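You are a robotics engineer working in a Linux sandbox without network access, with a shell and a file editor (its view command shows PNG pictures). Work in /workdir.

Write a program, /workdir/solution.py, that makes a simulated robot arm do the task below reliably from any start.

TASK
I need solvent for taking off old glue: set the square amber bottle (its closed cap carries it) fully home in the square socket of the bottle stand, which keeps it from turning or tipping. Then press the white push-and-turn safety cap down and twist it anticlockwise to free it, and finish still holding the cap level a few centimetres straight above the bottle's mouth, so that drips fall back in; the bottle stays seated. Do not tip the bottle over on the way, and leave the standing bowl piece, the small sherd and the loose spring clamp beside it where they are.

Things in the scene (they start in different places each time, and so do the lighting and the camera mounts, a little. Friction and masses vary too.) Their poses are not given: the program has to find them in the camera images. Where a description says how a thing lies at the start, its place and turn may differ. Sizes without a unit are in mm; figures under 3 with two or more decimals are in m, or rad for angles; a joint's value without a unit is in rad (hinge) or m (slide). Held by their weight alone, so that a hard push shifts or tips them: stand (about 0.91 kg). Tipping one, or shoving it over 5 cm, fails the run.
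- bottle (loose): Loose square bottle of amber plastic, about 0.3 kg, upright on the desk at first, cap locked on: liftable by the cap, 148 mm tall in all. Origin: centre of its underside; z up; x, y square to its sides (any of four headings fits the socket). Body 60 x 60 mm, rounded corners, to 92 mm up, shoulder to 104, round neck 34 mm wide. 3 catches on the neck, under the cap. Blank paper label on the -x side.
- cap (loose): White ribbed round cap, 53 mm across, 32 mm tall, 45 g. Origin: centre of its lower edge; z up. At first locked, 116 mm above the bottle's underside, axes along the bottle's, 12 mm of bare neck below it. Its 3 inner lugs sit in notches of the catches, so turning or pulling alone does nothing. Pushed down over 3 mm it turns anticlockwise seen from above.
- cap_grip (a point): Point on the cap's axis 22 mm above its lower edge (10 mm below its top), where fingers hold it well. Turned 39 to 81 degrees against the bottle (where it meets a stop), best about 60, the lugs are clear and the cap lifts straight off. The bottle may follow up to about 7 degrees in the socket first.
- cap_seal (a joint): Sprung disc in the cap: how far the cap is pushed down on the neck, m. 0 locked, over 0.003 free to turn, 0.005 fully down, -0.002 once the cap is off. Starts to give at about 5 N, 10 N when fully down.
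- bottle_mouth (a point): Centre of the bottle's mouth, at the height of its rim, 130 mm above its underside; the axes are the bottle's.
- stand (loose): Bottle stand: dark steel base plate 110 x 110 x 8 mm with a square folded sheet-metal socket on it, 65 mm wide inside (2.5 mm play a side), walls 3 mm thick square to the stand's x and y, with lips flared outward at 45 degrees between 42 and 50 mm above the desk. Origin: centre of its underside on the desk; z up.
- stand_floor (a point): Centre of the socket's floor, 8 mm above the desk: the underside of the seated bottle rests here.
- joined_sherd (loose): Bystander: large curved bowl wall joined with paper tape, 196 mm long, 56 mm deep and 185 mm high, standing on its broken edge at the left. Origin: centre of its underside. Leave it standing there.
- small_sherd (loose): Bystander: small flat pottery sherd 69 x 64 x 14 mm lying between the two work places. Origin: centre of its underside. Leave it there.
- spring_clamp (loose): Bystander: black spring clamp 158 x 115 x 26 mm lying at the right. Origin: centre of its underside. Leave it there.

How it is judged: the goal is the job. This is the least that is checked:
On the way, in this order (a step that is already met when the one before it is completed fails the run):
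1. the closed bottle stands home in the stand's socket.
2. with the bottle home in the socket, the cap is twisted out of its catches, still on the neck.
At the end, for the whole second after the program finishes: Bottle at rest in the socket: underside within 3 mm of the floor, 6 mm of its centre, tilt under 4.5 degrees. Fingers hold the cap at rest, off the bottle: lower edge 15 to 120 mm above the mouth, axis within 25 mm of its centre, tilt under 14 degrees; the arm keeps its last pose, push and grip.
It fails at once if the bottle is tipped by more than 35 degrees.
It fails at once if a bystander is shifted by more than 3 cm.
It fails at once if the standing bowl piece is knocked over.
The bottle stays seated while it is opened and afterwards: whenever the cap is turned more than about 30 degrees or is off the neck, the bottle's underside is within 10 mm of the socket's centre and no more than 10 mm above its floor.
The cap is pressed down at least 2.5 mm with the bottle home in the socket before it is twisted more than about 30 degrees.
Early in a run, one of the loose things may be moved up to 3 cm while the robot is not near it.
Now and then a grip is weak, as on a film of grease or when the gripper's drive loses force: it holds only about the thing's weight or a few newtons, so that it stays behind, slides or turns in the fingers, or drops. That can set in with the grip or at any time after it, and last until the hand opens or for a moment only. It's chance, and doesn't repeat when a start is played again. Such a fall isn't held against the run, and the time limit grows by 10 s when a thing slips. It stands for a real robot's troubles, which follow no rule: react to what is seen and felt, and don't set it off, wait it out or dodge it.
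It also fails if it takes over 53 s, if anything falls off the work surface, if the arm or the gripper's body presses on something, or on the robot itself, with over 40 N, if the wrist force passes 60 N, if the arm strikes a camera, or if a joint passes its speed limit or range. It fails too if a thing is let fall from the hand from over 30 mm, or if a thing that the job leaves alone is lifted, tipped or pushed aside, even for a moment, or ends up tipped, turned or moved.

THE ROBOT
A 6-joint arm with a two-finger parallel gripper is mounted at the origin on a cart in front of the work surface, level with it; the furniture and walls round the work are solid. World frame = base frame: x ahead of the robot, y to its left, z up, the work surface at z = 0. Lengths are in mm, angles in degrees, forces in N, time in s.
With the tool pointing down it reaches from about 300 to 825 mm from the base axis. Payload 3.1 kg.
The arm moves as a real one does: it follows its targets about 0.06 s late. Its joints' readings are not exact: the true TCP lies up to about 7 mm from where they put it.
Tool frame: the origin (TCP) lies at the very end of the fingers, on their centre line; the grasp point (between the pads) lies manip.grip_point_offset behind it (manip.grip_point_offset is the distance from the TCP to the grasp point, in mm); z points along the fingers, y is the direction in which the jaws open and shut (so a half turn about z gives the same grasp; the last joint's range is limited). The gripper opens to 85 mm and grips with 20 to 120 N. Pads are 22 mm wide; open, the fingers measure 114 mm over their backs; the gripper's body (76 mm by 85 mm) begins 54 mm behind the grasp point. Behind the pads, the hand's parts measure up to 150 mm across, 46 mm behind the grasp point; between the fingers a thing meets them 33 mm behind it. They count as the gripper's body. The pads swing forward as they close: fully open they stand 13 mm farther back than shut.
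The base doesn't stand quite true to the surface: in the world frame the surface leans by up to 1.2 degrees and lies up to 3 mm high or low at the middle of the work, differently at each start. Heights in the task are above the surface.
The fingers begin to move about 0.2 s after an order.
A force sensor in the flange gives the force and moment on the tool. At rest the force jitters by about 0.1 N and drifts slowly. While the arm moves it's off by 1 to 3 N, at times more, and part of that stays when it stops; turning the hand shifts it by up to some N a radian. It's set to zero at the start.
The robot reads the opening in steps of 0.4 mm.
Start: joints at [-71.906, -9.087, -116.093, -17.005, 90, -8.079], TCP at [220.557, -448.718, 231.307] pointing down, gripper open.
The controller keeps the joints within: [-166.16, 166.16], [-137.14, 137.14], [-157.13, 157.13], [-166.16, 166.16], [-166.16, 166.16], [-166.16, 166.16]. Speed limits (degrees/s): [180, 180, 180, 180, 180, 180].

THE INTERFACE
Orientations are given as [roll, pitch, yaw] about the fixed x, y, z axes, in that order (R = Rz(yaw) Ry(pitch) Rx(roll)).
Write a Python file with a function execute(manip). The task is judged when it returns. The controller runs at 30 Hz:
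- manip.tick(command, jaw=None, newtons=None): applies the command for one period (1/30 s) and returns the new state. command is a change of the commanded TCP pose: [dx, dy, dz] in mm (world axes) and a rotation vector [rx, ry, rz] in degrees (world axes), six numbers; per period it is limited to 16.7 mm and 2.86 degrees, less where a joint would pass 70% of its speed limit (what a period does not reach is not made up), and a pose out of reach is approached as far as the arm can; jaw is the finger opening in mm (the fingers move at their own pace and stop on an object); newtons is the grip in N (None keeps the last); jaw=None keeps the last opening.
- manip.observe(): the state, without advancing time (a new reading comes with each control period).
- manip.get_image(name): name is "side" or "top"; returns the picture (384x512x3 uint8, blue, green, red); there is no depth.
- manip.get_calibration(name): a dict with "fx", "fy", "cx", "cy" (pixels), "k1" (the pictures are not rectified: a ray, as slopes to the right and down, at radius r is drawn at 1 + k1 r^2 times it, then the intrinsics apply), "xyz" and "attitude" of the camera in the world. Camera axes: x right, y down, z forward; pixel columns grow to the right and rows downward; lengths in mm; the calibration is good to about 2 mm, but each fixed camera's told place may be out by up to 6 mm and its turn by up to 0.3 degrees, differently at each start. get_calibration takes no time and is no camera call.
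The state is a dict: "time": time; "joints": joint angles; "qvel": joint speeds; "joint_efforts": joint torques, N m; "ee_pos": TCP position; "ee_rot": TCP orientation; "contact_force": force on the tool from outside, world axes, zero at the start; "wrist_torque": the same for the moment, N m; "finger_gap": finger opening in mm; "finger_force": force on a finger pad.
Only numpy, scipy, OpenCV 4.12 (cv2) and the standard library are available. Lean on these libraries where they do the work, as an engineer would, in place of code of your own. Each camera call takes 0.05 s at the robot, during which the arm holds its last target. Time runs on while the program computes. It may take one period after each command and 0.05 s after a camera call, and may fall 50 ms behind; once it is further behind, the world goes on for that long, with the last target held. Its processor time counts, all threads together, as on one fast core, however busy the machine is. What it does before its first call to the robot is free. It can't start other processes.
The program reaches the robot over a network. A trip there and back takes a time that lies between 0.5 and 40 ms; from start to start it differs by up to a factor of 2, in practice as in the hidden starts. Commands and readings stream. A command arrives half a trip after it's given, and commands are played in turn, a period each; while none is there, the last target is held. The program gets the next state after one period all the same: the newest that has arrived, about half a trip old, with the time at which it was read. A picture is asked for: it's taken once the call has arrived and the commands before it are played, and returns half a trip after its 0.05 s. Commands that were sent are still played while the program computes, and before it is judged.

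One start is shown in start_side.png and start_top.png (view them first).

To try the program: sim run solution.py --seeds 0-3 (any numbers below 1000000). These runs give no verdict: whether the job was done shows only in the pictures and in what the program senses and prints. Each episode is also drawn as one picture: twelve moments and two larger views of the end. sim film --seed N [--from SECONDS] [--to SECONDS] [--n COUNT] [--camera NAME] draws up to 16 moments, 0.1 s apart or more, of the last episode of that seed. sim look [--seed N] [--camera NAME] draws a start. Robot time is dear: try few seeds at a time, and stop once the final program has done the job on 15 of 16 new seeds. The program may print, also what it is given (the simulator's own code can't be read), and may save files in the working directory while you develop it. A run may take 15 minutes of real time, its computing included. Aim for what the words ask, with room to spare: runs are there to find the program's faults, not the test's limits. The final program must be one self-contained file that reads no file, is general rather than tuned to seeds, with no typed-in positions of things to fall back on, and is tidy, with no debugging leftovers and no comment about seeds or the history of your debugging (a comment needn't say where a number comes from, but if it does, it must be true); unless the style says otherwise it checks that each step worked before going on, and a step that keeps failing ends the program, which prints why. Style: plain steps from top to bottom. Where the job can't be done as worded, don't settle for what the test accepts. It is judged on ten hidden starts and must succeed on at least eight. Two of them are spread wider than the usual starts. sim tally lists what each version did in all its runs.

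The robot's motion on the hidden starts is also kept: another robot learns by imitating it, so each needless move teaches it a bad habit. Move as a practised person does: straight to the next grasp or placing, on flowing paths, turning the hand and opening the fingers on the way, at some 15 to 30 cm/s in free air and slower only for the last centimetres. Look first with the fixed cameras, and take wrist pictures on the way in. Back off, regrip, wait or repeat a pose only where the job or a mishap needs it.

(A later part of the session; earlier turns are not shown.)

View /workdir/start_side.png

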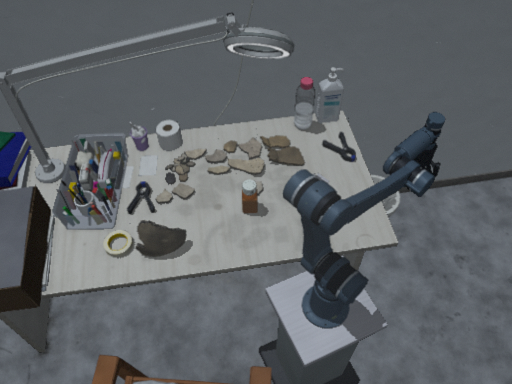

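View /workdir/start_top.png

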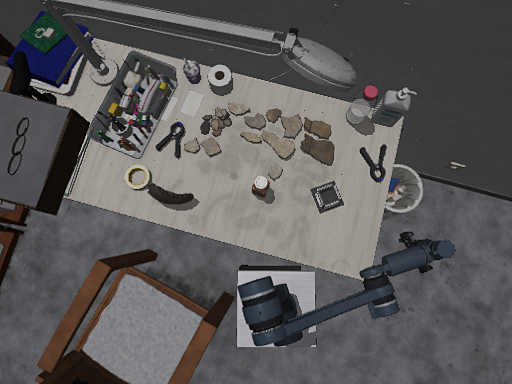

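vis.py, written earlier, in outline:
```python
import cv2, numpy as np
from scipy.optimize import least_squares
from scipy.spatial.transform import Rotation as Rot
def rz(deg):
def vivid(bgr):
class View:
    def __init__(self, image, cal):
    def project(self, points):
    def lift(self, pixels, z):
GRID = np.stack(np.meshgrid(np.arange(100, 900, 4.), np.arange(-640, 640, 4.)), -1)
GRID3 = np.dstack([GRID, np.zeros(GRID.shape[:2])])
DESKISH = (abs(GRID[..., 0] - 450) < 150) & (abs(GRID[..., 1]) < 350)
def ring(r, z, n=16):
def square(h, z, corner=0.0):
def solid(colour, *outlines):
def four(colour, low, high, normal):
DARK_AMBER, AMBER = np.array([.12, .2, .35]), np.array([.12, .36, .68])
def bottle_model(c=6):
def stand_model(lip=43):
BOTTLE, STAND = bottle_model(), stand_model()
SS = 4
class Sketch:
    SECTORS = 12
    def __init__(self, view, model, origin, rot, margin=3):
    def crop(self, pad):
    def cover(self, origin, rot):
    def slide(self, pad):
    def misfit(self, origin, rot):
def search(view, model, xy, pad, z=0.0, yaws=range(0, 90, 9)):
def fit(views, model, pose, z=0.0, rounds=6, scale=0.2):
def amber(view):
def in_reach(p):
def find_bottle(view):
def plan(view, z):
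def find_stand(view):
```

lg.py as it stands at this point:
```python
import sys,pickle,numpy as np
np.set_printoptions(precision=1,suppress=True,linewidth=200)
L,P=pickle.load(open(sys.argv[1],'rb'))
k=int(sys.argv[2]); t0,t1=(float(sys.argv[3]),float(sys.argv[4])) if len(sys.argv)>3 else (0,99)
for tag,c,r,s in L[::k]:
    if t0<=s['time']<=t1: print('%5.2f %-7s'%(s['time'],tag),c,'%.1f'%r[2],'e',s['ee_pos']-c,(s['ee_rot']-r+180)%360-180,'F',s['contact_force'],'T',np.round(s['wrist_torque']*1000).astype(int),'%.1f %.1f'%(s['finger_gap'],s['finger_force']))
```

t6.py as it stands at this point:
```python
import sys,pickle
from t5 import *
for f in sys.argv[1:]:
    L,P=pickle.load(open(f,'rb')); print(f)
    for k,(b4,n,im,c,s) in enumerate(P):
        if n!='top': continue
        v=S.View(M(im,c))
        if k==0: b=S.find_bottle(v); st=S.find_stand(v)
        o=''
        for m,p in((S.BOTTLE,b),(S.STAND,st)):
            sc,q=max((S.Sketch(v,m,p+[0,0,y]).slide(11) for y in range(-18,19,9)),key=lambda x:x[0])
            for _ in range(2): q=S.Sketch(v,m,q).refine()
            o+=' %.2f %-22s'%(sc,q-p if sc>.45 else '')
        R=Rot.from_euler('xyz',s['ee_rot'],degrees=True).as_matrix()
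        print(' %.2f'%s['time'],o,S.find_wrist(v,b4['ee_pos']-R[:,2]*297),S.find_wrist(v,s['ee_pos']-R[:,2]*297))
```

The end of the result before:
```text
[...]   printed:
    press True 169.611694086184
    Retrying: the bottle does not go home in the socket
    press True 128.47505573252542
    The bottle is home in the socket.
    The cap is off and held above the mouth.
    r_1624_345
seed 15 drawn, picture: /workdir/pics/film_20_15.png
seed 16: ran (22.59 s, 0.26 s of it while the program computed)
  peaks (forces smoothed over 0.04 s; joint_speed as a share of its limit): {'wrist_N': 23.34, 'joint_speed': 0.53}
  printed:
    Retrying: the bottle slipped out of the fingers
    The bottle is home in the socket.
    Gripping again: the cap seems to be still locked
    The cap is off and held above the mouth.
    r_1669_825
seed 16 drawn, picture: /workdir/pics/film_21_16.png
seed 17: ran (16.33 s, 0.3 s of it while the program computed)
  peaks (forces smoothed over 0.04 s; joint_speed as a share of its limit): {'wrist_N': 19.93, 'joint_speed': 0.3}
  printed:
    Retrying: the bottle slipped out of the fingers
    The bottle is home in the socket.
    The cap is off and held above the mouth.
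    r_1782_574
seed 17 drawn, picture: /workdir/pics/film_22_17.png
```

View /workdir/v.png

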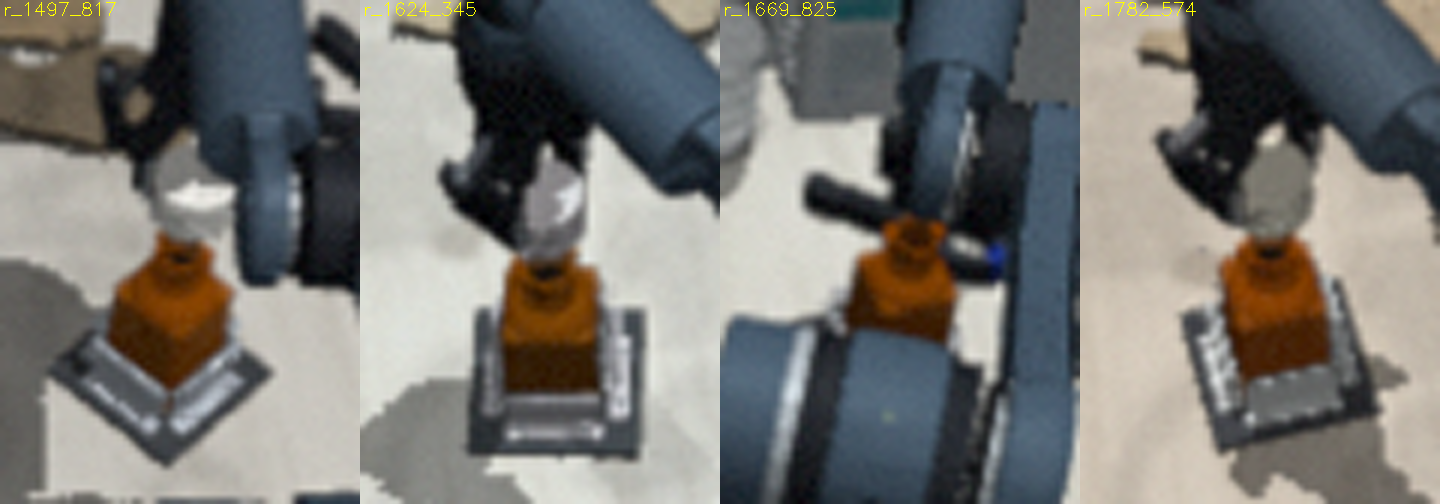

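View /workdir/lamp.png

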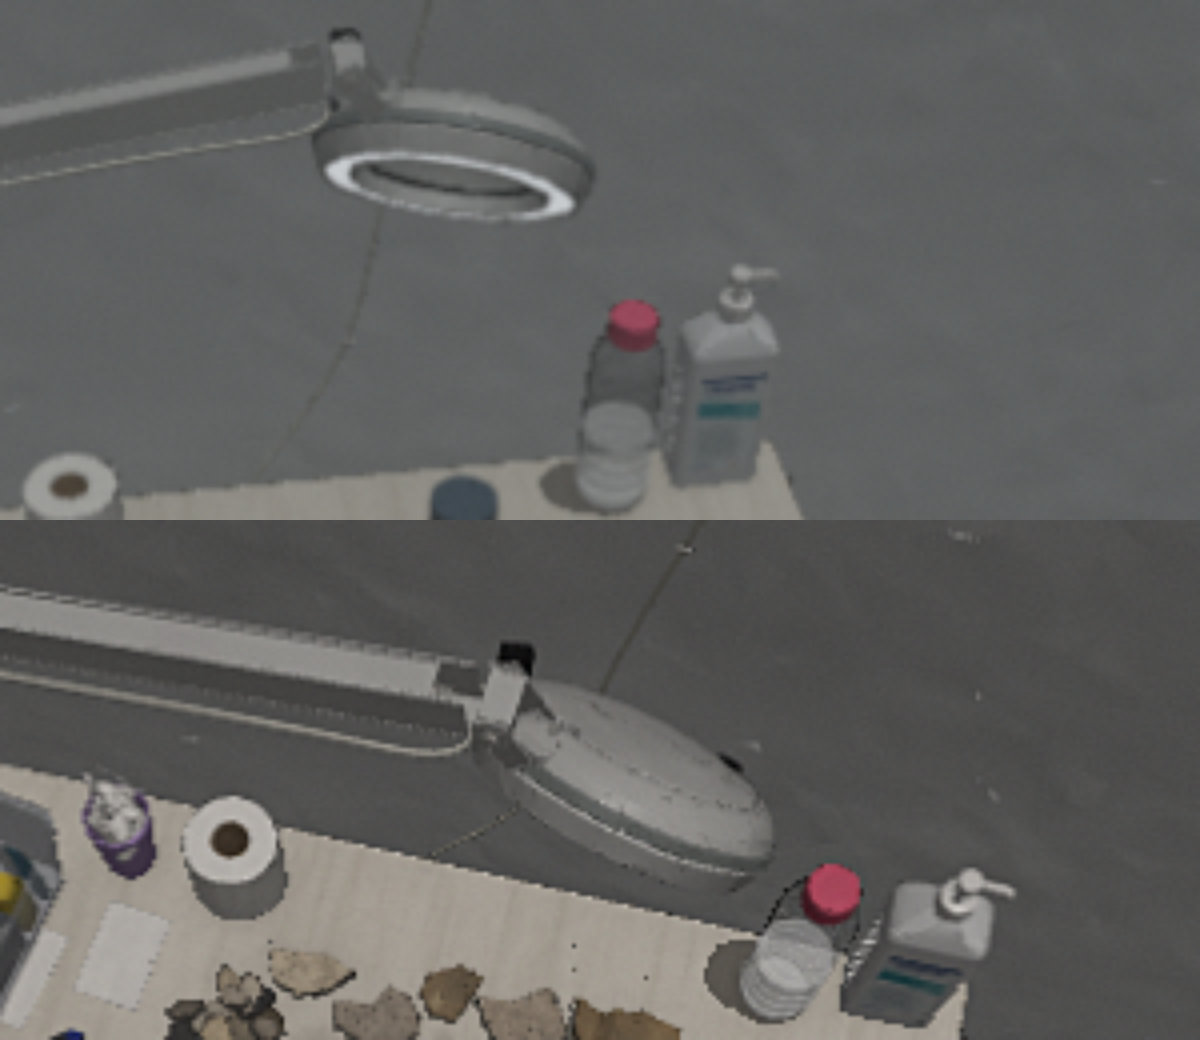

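```bash
cd /workdir; python3 - <<'E'
import pickle,numpy as np
from vis import View
np.set_printoptions(precision=0,suppress=True)
L,P=pickle.load(open('lamp.pkl','rb'))
S,T=View(P[-2][2],P[-2][3]),View(P[-1][2],P[-1][3])
for a,b in (((455,160),(620,790-520)),((345,40),(515,660-520))):
    z=min(range(0,1200,5),key=lambda z:np.linalg.norm(S.lift([150+a[0]/4,a[1]/4],z)-T.lift([150+b[0]/4,b[1]/4],z))); print('lamp',T.lift([150+b[0]/4,b[1]/4],z))
E
python3 lg.py data/r_1669_825.pkl 2 3.8 5.8|cut -c1-170; echo; python3 lg.py data/r_1669_825.pkl 3 13 17.5|cut -c1-170; python3 t6.py data/r_1669_825.pkl data/r_1782_574.pkl data/r_1624_345.pkl; python3 lg.py data/r_1497_817.pkl 2 8.3 10.2|cut -c1-170
```

View /workdir/pics/film_21_16.png

```text
lamp [ 783. -110.  520.]
lamp [823. -24. 635.]
 3.82 85      [385.7 225.  122.5] -63.8 e [1.4 0.6 7.3] [ 0.2 -0.1  0.1] F [-0.3 -1.2  0. ] T [-11  43   6] 84.8 0.0
 3.88 0       [385.7 225.  118.9] -63.8 e [1.3 0.6 5.5] [ 0.2 -0.1  0.1] F [-0.1 -0.3  1. ] T [ 3  7 -7] 84.8 0.0
 3.95 0       [385.7 225.  117.3] -63.8 e [1.2 0.5 3.6] [ 0.2 -0.1  0.1] F [-0.5 -0.9  0.3] T [-20  25  29] 84.8 0.0
 4.02 0       [385.7 225.  117.3] -63.8 e [0.8 0.4 1.8] [ 0.1 -0.1  0.1] F [-0.8 -0.2 -0.6] T [-14  37  -7] 84.8 0.0
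 4.08 0       [385.7 225.  117.3] -63.8 e [0.8 0.4 1.6] [ 0.2 -0.1  0.1] F [-0.4  0.1 -0. ] T [ 6 27  4] 77.3 0.0
 4.15 0       [385.7 225.  117.3] -63.8 e [0.7 0.3 1.3] [ 0.1 -0.1  0.1] F [-0.3 -0.3 -0.2] T [-15  27  11] 68.2 0.0
 4.22 0       [385.7 225.  117.3] -63.8 e [0.4 0.2 0.9] [ 0.1 -0.1  0.1] F [ 0.  -0.4 -0.3] T [-14  12   6] 58.5 0.0
 4.28 0       [385.7 225.  117.3] -63.8 e [0.7 0.3 1.3] [ 0.2 -0.1  0.1] F [-0.7 -0.1  3.1] T [-81 277  14] 51.3 62.7
 4.35 0       [385.7 225.  117.3] -63.8 e [0.8 0.3 1.2] [ 0.2 -0.1  0.1] F [-0.3  0.1  2.8] T [ 5 73 14] 51.3 62.9
 4.47 0       [385.7 225.  120. ] -63.8 e [ 0.8  0.3 -1.4] [ 0.2 -0.1  0.1] F [-0.4 -0.1  2.8] T [ 2 76  8] 51.3 62.9
 4.54 0       [385.7 225.  126.2] -63.8 e [-1.1 -0.6 -7.6] [-0.2 -0.   0. ] F [ 0.9 -0.3  1.7] T [ 10 -18  33] 51.3 62.7
 4.61 0       [385.7 225.  136. ] -63.8 e [ -4.5  -2.4 -15.5] [-0.9  0.  -0. ] F [-2.1 -2.4 -7.2] T [-77  99  27] 51.3 63.1
 4.67 0       [385.7 225.  148.8] -63.8 e [ -5.   -2.7 -19.1] [-1.1  0.  -0.1] F [-1.4 -1.6 -5.6] T [-111   34   48] 51.3 63.1
 4.74 0       [385.7 225.  162. ] -63.8 e [ -3.9  -2.2 -18.2] [-0.9  0.  -0.1] F [-2.2  1.6 -3.2] T [ 41   4 -16] 51.3 63.1
 4.81 0       [386.4 222.5 172.2] -62.8 e [ -3.8   0.6 -15. ] [-0.7  0.  -0.9] F [ 1.3  0.5 -1.6] T [ 14 -61  -2] 51.3 63.1
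 4.88 0       [388.2 216.5 180.4] -60.5 e [ -5.5   5.9 -13.1] [-0.6  0.3 -1.7] F [-1.8  3.5 -3.9] T [428 143   5] 51.3 63.1
 4.94 0       [391.  207.2 187. ] -56.8 e [ -6.5   8.5 -12.3] [-0.7  0.3 -2.6] F [ 0.6 -0.3 -2.7] T [-62 -30   5] 51.3 63.1
 5.01 0       [394.8 194.4 191.8] -52.8 e [ -7.2  11.6 -11. ] [-0.6  0.4 -2.9] F [-0.7  1.  -5.3] T [123  19  11] 51.3 63.1
 5.08 0       [399.6 178.2 194.8] -48.8 e [-7.8 14.3 -9.4] [-0.6  0.5 -3. ] F [ 0.3  2.3 -3.2] T [124  17   6] 51.3 63.1
 5.14 0       [404.9 160.3 195.9] -44.8 e [-7.8 15.7 -7.8] [-0.5  0.5 -3. ] F [ 1.6  0.1 -1.9] T [ 0 18  2] 51.3 63.1
 5.21 0       [410.2 142.4 196. ] -40.8 e [-6.7 16.1 -5.5] [-0.3  0.5 -3. ] F [-0.3 -0.6 -1.5] T [ 12 -38 -13] 51.3 63.1
 5.28 0       [415.5 124.5 196. ] -36.8 e [-5.7 16.2 -4.2] [-0.1  0.4 -3. ] F [ 1.   0.5 -4.3] T [  15 -115   -2] 51.3 63.1
 5.34 0       [420.8 106.6 196. ] -33.3 e [-5.4 16.2 -3.9] [-0.1  0.4 -2.7] F [ 1.   2.  -2.4] T [  45 -115   -6] 51.3 63.1
 5.41 0       [426.1  88.7 196. ] -30.6 e [-5.9 16.2 -4. ] [-0.   0.4 -2.1] F [ 1.  -0.6 -6.3] T [ 12 -99   7] 51.3 63.1
 5.47 0       [431.4  70.8 196. ] -28.7 e [-7.  16.3 -4.5] [-0.   0.5 -1.5] F [ 3.   1.6 -4.4] T [  80 -198  -21] 51.3 63.1
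 5.54 0       [436.7  52.9 196. ] -27.6 e [-8.5 16.3 -6.3] [-0.2  0.7 -0.9] F [ 2.3  1.5 -3.9] T [  36 -110    0] 51.3 63.1
 5.61 0       [442.  35. 196.] -27.1 e [-9.  16.6 -6.8] [-0.2  0.9 -0.4] F [ 0.7  1.1 -3.4] T [ 40 -50 -26] 51.3 63.1
 5.67 0       [447.3  17.1 196. ] -27.1 e [-8.9 16.8 -6.7] [-0.1  0.9 -0.1] F [ 2.5  2.  -3.9] T [  63 -156  -25] 51.3 63.1
 5.74 0       [452.6  -0.8 196. ] -27.1 e [-8.7 17.  -6.6] [-0.1  0.8 -0. ] F [ 3.6  1.1 -3.2] T [  33 -154   -8] 51.3 63.1

13.00 85      [ 558.3 -365.1  184. ] -36.3 e [-1.8 -1.5  6. ] [0.2 0.  0.1] F [ 1.6  0.4 -0.7] T [ 34 -84  -6] 84.8 0.0
13.10 85      [ 562.  -361.9  177.3] -36.3 e [ 0.7 -1.3  5.5] [ 0.1 -0.2  0.1] F [ 2.5 -0.1 -0.4] T [  -1 -136   28] 84.8 0.0
13.25 85      [ 562.8 -361.2  167.3] -36.3 e [ 1.3 -1.6  8.8] [ 0.  -0.4 -0. ] F [3.2 0.5 2.5] T [  -3 -125    8] 84.8 0.0
13.35 85      [ 562.8 -361.2  155.3] -36.3 e [ 0.1 -1.   6.8] [ 0.  -0.1 -0.1] F [ 1.   0.6 -0.5] T [ 26 -94  18] 84.8 0.0
13.45 85      [ 562.8 -361.2  143.3] -36.3 e [-0.2 -1.   6.2] [ 0.  -0.  -0.1] F [2.1 1.4 0.9] T [ 35 -53   1] 84.8 0.0
13.55 85      [ 562.8 -361.2  132.6] -36.3 e [-0.4 -1.   5. ] [ 0.   0.  -0.1] F [ 3.  -0.3  0.4] T [ 14 -73  10] 84.8 0.0
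13.65 0       [ 562.8 -361.2  126.7] -36.3 e [-0.9 -1.1  1.8] [ 0.   0.1 -0.1] F [2.1 0.5 0. ] T [  19 -105   16] 84.8 0.0
13.75 0       [ 562.8 -361.2  125.2] -36.3 e [-1.2 -1.7 -0. ] [ 0.   0.1 -0.2] F [ 2.7  0.2 -0.2] T [  16 -101    8] 84.8 0.0
13.85 0       [ 562.8 -361.2  125.2] -36.3 e [-1.4 -2.7  0.2] [-0.  -0.  -0.3] F [2.1 0.4 0.2] T [ 32 -99 -12] 72.9 0.0
13.95 0       [ 562.8 -361.2  125.2] -36.3 e [-1.6 -3.   0.4] [ 0.  -0.1 -0.3] F [2.4 1.  1.3] T [ 227 -144   27] 58.5 0.5
14.05 0       [ 562.8 -361.2  125.2] -36.3 e [-0.3 -1.2  0.6] [-0.2 -0.1 -0. ] F [2.6 0.5 3.3] T [-51 -13  26] 51.3 70.7
14.15 0       [ 562.7 -361.4  123.9] -36.3 e [ 0.1 -0.6  2. ] [-0.4 -0.1  0.1] F [1.5 0.9 4.6] T [159  99  -7] 51.3 70.7
14.25 0       [ 562.6 -361.2  122. ] -36.3 e [ 0.4 -0.9  2.8] [-0.4 -0.2  0.1] F [2.3 0.6 5.4] T [ 30 -28   1] 52.0 47.1
14.35 0       [ 562.5 -361.2  120.1] -36.3 e [ 0.3 -0.8  2.7] [-0.3 -0.2  0. ] F [1.6 1.6 6.5] T [168  57   1] 51.3 70.9
14.45 0       [ 562.3 -361.1  118.4] -36.3 e [ 0.5 -0.9  2.8] [-0.3 -0.2  0. ] F [1.3 1.5 7.5] T [200 116  10] 51.3 71.1
14.55 0       [ 561.9 -360.9  116.7] -36.3 e [ 0.9 -1.1  3.3] [-0.3 -0.3  0. ] F [1.6 1.4 8.5] T [123 109  -4] 51.3 71.2
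14.65 0       [ 561.7 -360.8  115.1] -36.3 e [ 1.2 -1.3  4.1] [-0.3 -0.4  0. ] F [ 0.1  1.8 14.4] T [261 374   8] 51.3 71.7
14.75 0       [ 560.8 -360.3  113.8] -36.3 e [ 2.3 -1.9  5.3] [-0.3 -0.6  0. ] F [-0.1  2.6 16. ] T [404 471  -4] 51.3 71.8
14.85 0       [ 560.1 -359.9  113.5] -35.3 e [ 3.1 -2.4  5.7] [-0.3 -0.7 -0.8] F [ 0.3  2.1 22.1] T [387 479 -59] 51.3 72.4
14.95 0       [ 559.6 -359.6  113.5] -31.3 e [ 3.8 -2.4  5.6] [-0.3 -0.8 -2.5] F [ 2.1  1.8 23.3] T [311 198 -99] 51.3 72.5
15.05 0       [ 559.3 -359.3  113.6] -25.8 e [ 4.6 -2.2  5.5] [-0.2 -0.9 -3.1] F [ 2.5  2.  23.2] T [363 231 -54] 51.3 72.6
15.15 0       [ 559.1 -359.1  113.8] -20.3 e [ 5.3 -1.7  5.3] [-0.2 -1.  -3.1] F [ 3.   0.9 22.9] T [199  67 -34] 51.3 72.5
15.25 0       [ 559.  -358.9  113.9] -14.8 e [ 5.7 -0.9  5.2] [-0.2 -1.  -3. ] F [ 2.8  2.2 22.7] T [300 110 -58] 51.3 72.5
15.35 0       [ 558.8 -358.8  114. ] -9.3 e [ 6.1 -0.3  5.1] [-0.3 -0.9 -3. ] F [ 3.7  2.9 22.1] T [308  93 -42] 51.3 72.4
15.45 0       [ 558.7 -358.6  114. ] -3.8 e [6.4 0.3 5.1] [-0.4 -0.9 -2.9] F [ 4.2  3.  21.9] T [342 107 -25] 51.3 72.5
15.55 0       [ 558.5 -358.3  114.1] 1.7 e [6.7 0.9 5. ] [-0.5 -0.8 -2.9] F [ 5.2  2.8 22.9] T [350  79  -3] 51.3 72.5
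15.65 0       [ 558.4 -358.   114.2] 7.2 e [7.  1.4 4.9] [-0.5 -0.8 -2.8] F [ 5.1  5.3 24.5] T [457  97 -15] 51.3 72.5
15.75 0       [ 558.2 -357.6  114.4] 12.7 e [7.1 1.6 4.8] [-0.5 -0.8 -2.8] F [ 6.1  7.  22.1] T [ 770 -101  -14] 51.3 72.5
15.85 0       [ 558.2 -356.8  114.4] 18.2 e [7.  1.6 4.7] [-0.5 -0.7 -2.8] F [ 5.8  8.3 21.4] T [ 899 -149    0] 51.3 72.5
15.95 0       [ 558.2 -355.9  114.4] 23.6 e [6.9 1.6 4.7] [-0.6 -0.7 -2.7] F [ 6.4  6.5 22. ] T [767 -23  40] 51.3 72.5
16.05 0       [ 558.2 -355.2  114.4] 27.3 e [6.8 1.4 4.7] [-0.6 -0.6 -1.9] F [ 6.3  8.1 22. ] T [720 -24  41] 51.3 72.5
16.15 0       [ 558.1 -354.6  114.5] 29.3 e [6.6 1.3 4.7] [-0.7 -0.6 -1. ] F [ 7.1  7.5 21.8] T [ 533 -144   68] 51.3 72.4
16.25 0       [ 558.1 -354.2  116.1] 29.5 e [6.4 1.2 3.1] [-0.7 -0.5 -0.2] F [ 7.7  5.3 18.7] T [ 215 -354  104] 51.3 72.2
16.35 0       [ 558.3 -354.1  118.6] 29.5 e [5.2 1.7 0.7] [-0.5 -0.4 -0.1] F [ 8.   4.1 14.3] T [ -20 -466  148] 51.3 71.7
16.45 0       [ 558.6 -354.2  121.1] 29.5 e [ 3.7  2.4 -1.7] [-0.3 -0.3 -0.1] F [ 8.7  4.4 13.4] T [-217 -787  148] 51.3 71.7
16.55 0       [ 559.1 -354.4  123.6] 29.5 e [ 2.3  3.3 -4.1] [-0.  -0.2 -0.1] F [9.8 3.2 9.1] T [-316 -989  143] 51.3 71.3
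16.65 0       [ 559.7 -354.6  126.1] 29.5 e [ 1.6  3.8 -5.6] [ 0.1 -0.2 -0.1] F [9.1 3.7 7.3] T [-257 -879  133] 51.3 71.1
16.75 0       [ 560.3 -354.8  128.6] 29.5 e [ 1.1  4.  -6.7] [ 0.3 -0.1 -0.1] F [7.6 3.7 6.4] T [-145 -746  101] 51.3 71.0
16.85 0       [ 560.8 -355.   131.1] 29.5 e [ 0.7  4.3 -7.6] [ 0.4 -0.1 -0.1] F [7.4 3.4 5.8] T [-167 -659  100] 51.3 70.9
16.95 0       [ 561.1 -355.1  133.6] 29.5 e [ 0.2  4.5 -8.4] [ 0.5 -0.  -0.1] F [7.  3.8 2.7] T [ -73 -660  124] 51.3 70.8
17.05 0       [ 561.3 -355.1  138.8] 29.5 e [ -0.4   4.9 -10.9] [0.7 0.  0. ] F [ 5.9  5.5 -2.2] T [ 184 -395  110] 51.3 70.3
17.15 0       [ 561.3 -355.1  150.3] 29.5 e [ -0.5   4.4 -12.8] [0.7 0.1 0.1] F [ 4.8  6.9 -2.1] T [ 292 -241  108] 51.3 70.3
17.25 0       [ 561.3 -355.1  162.3] 29.5 e [ 1.   2.9 -8.4] [ 0.2 -0.   0.1] F [5.  5.4 0.4] T [ 244 -226  101] 51.3 70.3
17.35 0       [ 561.3 -355.1  173.1] 29.5 e [ 1.   2.8 -6.9] [ 0.2 -0.1  0.1] F [4.7 5.9 0.3] T [ 259 -186   77] 51.3 70.3
17.45 0       [ 561.3 -355.1  179.3] 29.5 e [ 1.3  2.3 -3.3] [ 0.  -0.1  0.1] F [ 5.9  6.4 -0. ] T [ 239 -224  132] 51.3 70.3
data/r_1669_825.pkl
 0.05  0.88 [ 0.1  0.1 -0.1]       0.94 [ 0.   0.  -0.1]       [-6.  -4.5] [-6.  -4.5]
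 2.47  0.88 [0. 0. 0.]             0.91 [ -6.9 -17.5  -0.5]    [-4.  -4.5] [ -5.5 -12. ]
 3.32  0.23                        0.91 [ -6.9 -17.5  -0.5]    [-3.  -6.5] [-3.5 -8.5]
 4.41  0.28                        0.91 [ -6.9 -17.5  -0.4]    [-3.  -6.5] [-3.  -6.5]
 6.62  0.28                        0.63 [ -6.9 -17.6  -0.7]    [-6.5 -8. ] [-7.5  0.5]
 7.61  0.28                        0.48 [ -8.5 -16.7  -0.5]    [-6.5 -6.5] [-6.5 -5.5]
 11.39  0.28                        0.79 [ -7.4 -17.2  -0.5]    [-6.5 -6. ] [-6.5 -5.5]
 12.30  0.28                        0.78 [ -7.4 -17.2  -0.5]    [-6.5 -6. ] [-10.   -8.5]
 13.15  0.29                        0.53 [ -7.8 -16.9  -0.6]    [-6.5 -6.5] [-6. -9.]
 21.29  0.28                        0.50 [ -7.9 -17.4  -0.1]    [-6. -7.] [-6.  -6.5]
data/r_1782_574.pkl
 0.05  0.84 [-0.2  0.1 -0.1]       0.92 [0. 0. 0.]             [-8.5  4.5] [-8.5  4.5]
 1.43  0.84 [-0.1  0.  -0.1]       0.92 [0. 0. 0.]             [-8.5  2.5] [-11.5  -3. ]
 2.31  0.20                        0.92 [ 0.  0. -0.]          [-7.5  1.5] [-8.  -0.5]
 3.40  0.25                        0.90 [  0.4 -16.8  -0.1]    [-7.5  1. ] [-7.5  1. ]
 4.38  0.34                        0.90 [  0.4 -16.8  -0.1]    [-7.5  1. ] [-8.  -5.5]
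 6.98  0.27                        0.90 [  0.5 -16.8  -0.1]    [-8.  1.] [-8.  1.]
 7.12  0.26                        0.90 [  0.4 -16.8  -0. ]    [-8.   0.5] [-8.   0.5]
 7.91  0.40                        0.90 [  0.4 -16.8  -0.1]    [-7.  0.] [-5.5 -0.5]
 8.96  0.36                        0.90 [  0.4 -16.8  -0.1]    [-6.5  0.5] [-6.5  0.5]
 9.44  0.35                        0.90 [  0.5 -16.8  -0.1]    [-6.5 -0.5] [-9. -1.]
 10.43  0.28                        0.53 [ -0.7 -16.1   0.3]    [-6.  -0.5] [-6.  -2.5]
 15.03  0.29                        0.50 [ 44.9   1.4 -18.4]    [-6.  -0.5] [-6.  0.]
data/r_1624_345.pkl
 0.05  0.75 [ 0.1 -0.1 -0.5]       0.95 [-0.   0.1 -0. ]       [-2.   3.5] [-2.  4.]
 1.37  0.76 [ 0.  -0.1  0. ]       0.95 [-0. -0. -0.]          [-5.   1.5] [-11.5  -1.5]
 2.22  0.27                        0.95 [ 0.   0.1 -0. ]       [-4.  1.] [-4.5 -0.5]
 3.27  0.25                        0.95 [-0. -0. -0.]          [-3.5  1.5] [-3.5  1.5]
 5.03  0.07                        0.74 [19.4 15.4  0. ]       [-1. -1.] [ 1.5 -8. ]
 6.04  0.07                        0.43                        [-0.5 -0.5] [-0.5 -2.5]
 13.69  0.77 [-1.   0.5  0.7]       0.92 [19.5 15.8 -0. ]       [-3.5  3.5] [-4.   3.5]
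 14.57  0.76 [-1.   0.6  1.5]       0.92 [19.5 15.8 -0. ]       [-5.  1.] [-8.5 -3.5]
 15.42  0.27                        0.92 [19.5 15.7 -0.1]       [-4.   1.5] [-3.  -1.5]
 16.48  0.24                        0.92 [19.5 15.7 -0.1]       [-3.  1.] [-3.  1.]
 18.26  0.07                        0.75 [19.5 15.4 -0.1]       [-1. -1.] [ 1. -8.]
 19.21  0.07                        0.43                        [-0.5 -0.5] [ 0.5 -2.5]
 23.71  0.07                        0.39                        [-0.5  0. ] [-1.  0.]
 8.30 0       [ 432.6 -125.4  116.8] -69.2 e [ 5.3 -1.6  5.5] [ 0.8 -0.5 -2.8] F [ 0.2  0.6 21.9] T [ 80  92 -10] 51.3 66.5
 8.37 0       [ 432.6 -125.4  116.8] -66.3 e [ 5.4 -1.5  5.5] [ 0.8 -0.5 -2.3] F [-0.7  0.2 22.1] T [ 88  91 -23] 51.3 66.5
 8.43 0       [ 432.6 -125.4  116.8] -64.2 e [ 5.4 -1.4  5.5] [ 0.8 -0.6 -1.7] F [-0.2  0.6 21.2] T [ 87 102 -21] 51.3 66.5
 8.50 0       [ 432.6 -125.4  116.8] -62.9 e [ 5.5 -1.4  5.5] [ 0.8 -0.6 -1.1] F [ 0.6  1.  21.9] T [ 87 106 -23] 51.3 66.5
 8.57 0       [ 432.5 -125.3  116.8] -62.2 e [ 5.5 -1.4  5.5] [ 0.8 -0.6 -0.6] F [ 0.7  0.8 20.5] T [ 83 107 -37] 51.3 66.5
 8.63 0       [ 432.5 -125.3  118.5] -62.2 e [ 5.3 -1.3  3.9] [ 0.8 -0.6 -0.1] F [ 1.1 -0.3 16.2] T [-101 -147   -7] 51.3 66.2
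 8.70 0       [ 432.6 -125.4  120.1] -62.2 e [ 4.4 -0.9  2.3] [ 0.7 -0.5 -0.1] F [ 1.7 -0.4 13.4] T [-102 -187    3] 51.3 65.6
 8.77 0       [ 432.6 -125.4  121.8] -62.2 e [ 3.2 -0.3  0.6] [ 0.6 -0.3 -0. ] F [ 1.7 -0.6 10.8] T [-109 -179   16] 51.3 65.4
 8.83 0       [ 432.7 -125.4  123.5] -62.2 e [ 2.   0.3 -1.1] [ 0.4 -0.1 -0. ] F [1.2 0.1 9.6] T [-130 -169   19] 51.3 65.3
 8.90 0       [ 432.7 -125.4  125.1] -62.2 e [ 0.8  0.5 -2.4] [ 0.3 -0.1 -0. ] F [ 1.2 -0.5  8.3] T [-190 -191  -14] 51.3 65.3
 8.97 0       [ 432.8 -125.5  126.8] -62.2 e [ 0.4  0.5 -2.9] [ 0.2 -0.  -0. ] F [ 2.1 -0.5  6.4] T [-208 -278  -19] 51.3 65.1
 9.03 0       [ 432.9 -125.5  128.5] -62.2 e [-0.4  0.4 -3.8] [ 0.  0. -0.] F [ 2.1 -0.4  3. ] T [-237 -371  -12] 51.3 64.7
 9.10 0       [ 433.1 -125.6  130.1] -62.2 e [-1.5  0.8 -5.2] [-0.1  0.2 -0. ] F [ 2.1 -0.6 -0.6] T [-177 -460  -13] 51.3 64.4
 9.17 0       [ 433.3 -125.7  131.8] -62.2 e [-2.3  1.7 -6.2] [-0.2  0.4 -0. ] F [ 2.1 -0.  -3.7] T [-136 -352  -16] 51.3 64.1
 9.23 0       [ 433.4 -125.7  133.5] -62.2 e [-2.   1.7 -5.7] [-0.1  0.4 -0. ] F [ 0.9 -0.7 -3.3] T [ -76 -266  -17] 51.3 64.0
 9.30 0       [ 433.5 -125.8  134.3] -62.2 e [-1.2  1.3 -3.6] [-0.   0.3 -0. ] F [-0.8  0.4 -2.2] T [ -21 -113  -19] 51.3 64.1
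 9.37 0       [ 433.5 -125.8  134.3] -62.2 e [-0.6  1.  -1.9] [0.  0.2 0. ] F [-0.5  0.2 -3.1] T [-12 -32  15] 51.3 64.1
 9.43 0       [ 433.5 -125.8  134.3] -62.2 e [-0.6  1.  -1.7] [0.  0.2 0. ] F [-0.4  0.1 -3.2] T [  8 -13   8] 51.3 64.1
 9.50 0       [ 433.5 -125.8  134.3] -62.2 e [-0.5  0.7 -1.3] [0.  0.2 0. ] F [-0.6  0.2 -2.7] T [-10 -31   8] 51.3 64.1
 9.57 0       [ 433.5 -125.8  134.3] -62.2 e [-0.3  0.5 -0.9] [0.  0.1 0. ] F [-0.7  0.6 -2.9] T [ 13 -11  13] 51.3 64.1
 9.63 0       [ 433.5 -125.8  133.4] -62.2 e [-0.2  0.4  0.3] [0.  0.1 0. ] F [-0.3  0.6 -2.3] T [-15 -29  -5] 51.3 64.1
 9.70 0       [ 433.5 -125.8  130.1] -62.2 e [-0.   0.3  3.5] [0. 0. 0.] F [-1.6  0.7 -2.7] T [57 79 14] 51.3 64.1
 9.77 0       [ 433.5 -125.8  126.7] -62.2 e [ 2.2 -0.9  7. ] [ 0.3 -0.3  0. ] F [-1.2  0.3 -2.4] T [-72 -39  15] 51.3 64.1
 9.83 0       [ 433.5 -125.8  124.2] -62.2 e [ 2.7 -1.1  6.9] [ 0.3 -0.4  0. ] F [ 0.8  0.1 -2.9] T [ -7 -66  10] 51.3 64.1
 9.90 85      [ 433.5 -125.8  123.6] -62.2 e [ 1.4 -0.6  3.4] [ 0.2 -0.2  0. ] F [-1.2  0.4 -4.9] T [-3 63  7] 51.3 64.1
 9.97 85      [ 433.5 -125.8  123.6] -62.2 e [ 1.1 -0.4  2.2] [ 0.1 -0.1  0. ] F [-0.6  0.7 -3. ] T [ 14 -15  14] 51.3 64.1
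10.03 85      [ 433.5 -125.8  123.6] -62.2 e [ 1.1 -0.5  2. ] [ 0.1 -0.2  0. ] F [-0.6  0.5 -2. ] T [-55  15  30] 51.3 64.1
10.10 85      [ 433.5 -125.8  123.6] -62.2 e [ 1.  -0.3  1.6] [ 0.1 -0.1  0. ] F [-0.1  0.6 -0.5] T [ 0 38  4] 54.9 0.0
10.17 85      [ 433.5 -125.8  123.6] -62.2 e [ 1.1 -0.3  1.7] [ 0.2 -0.1  0. ] F [0.1 0.5 0.1] T [-3 -9 12] 64.3 0.0
```

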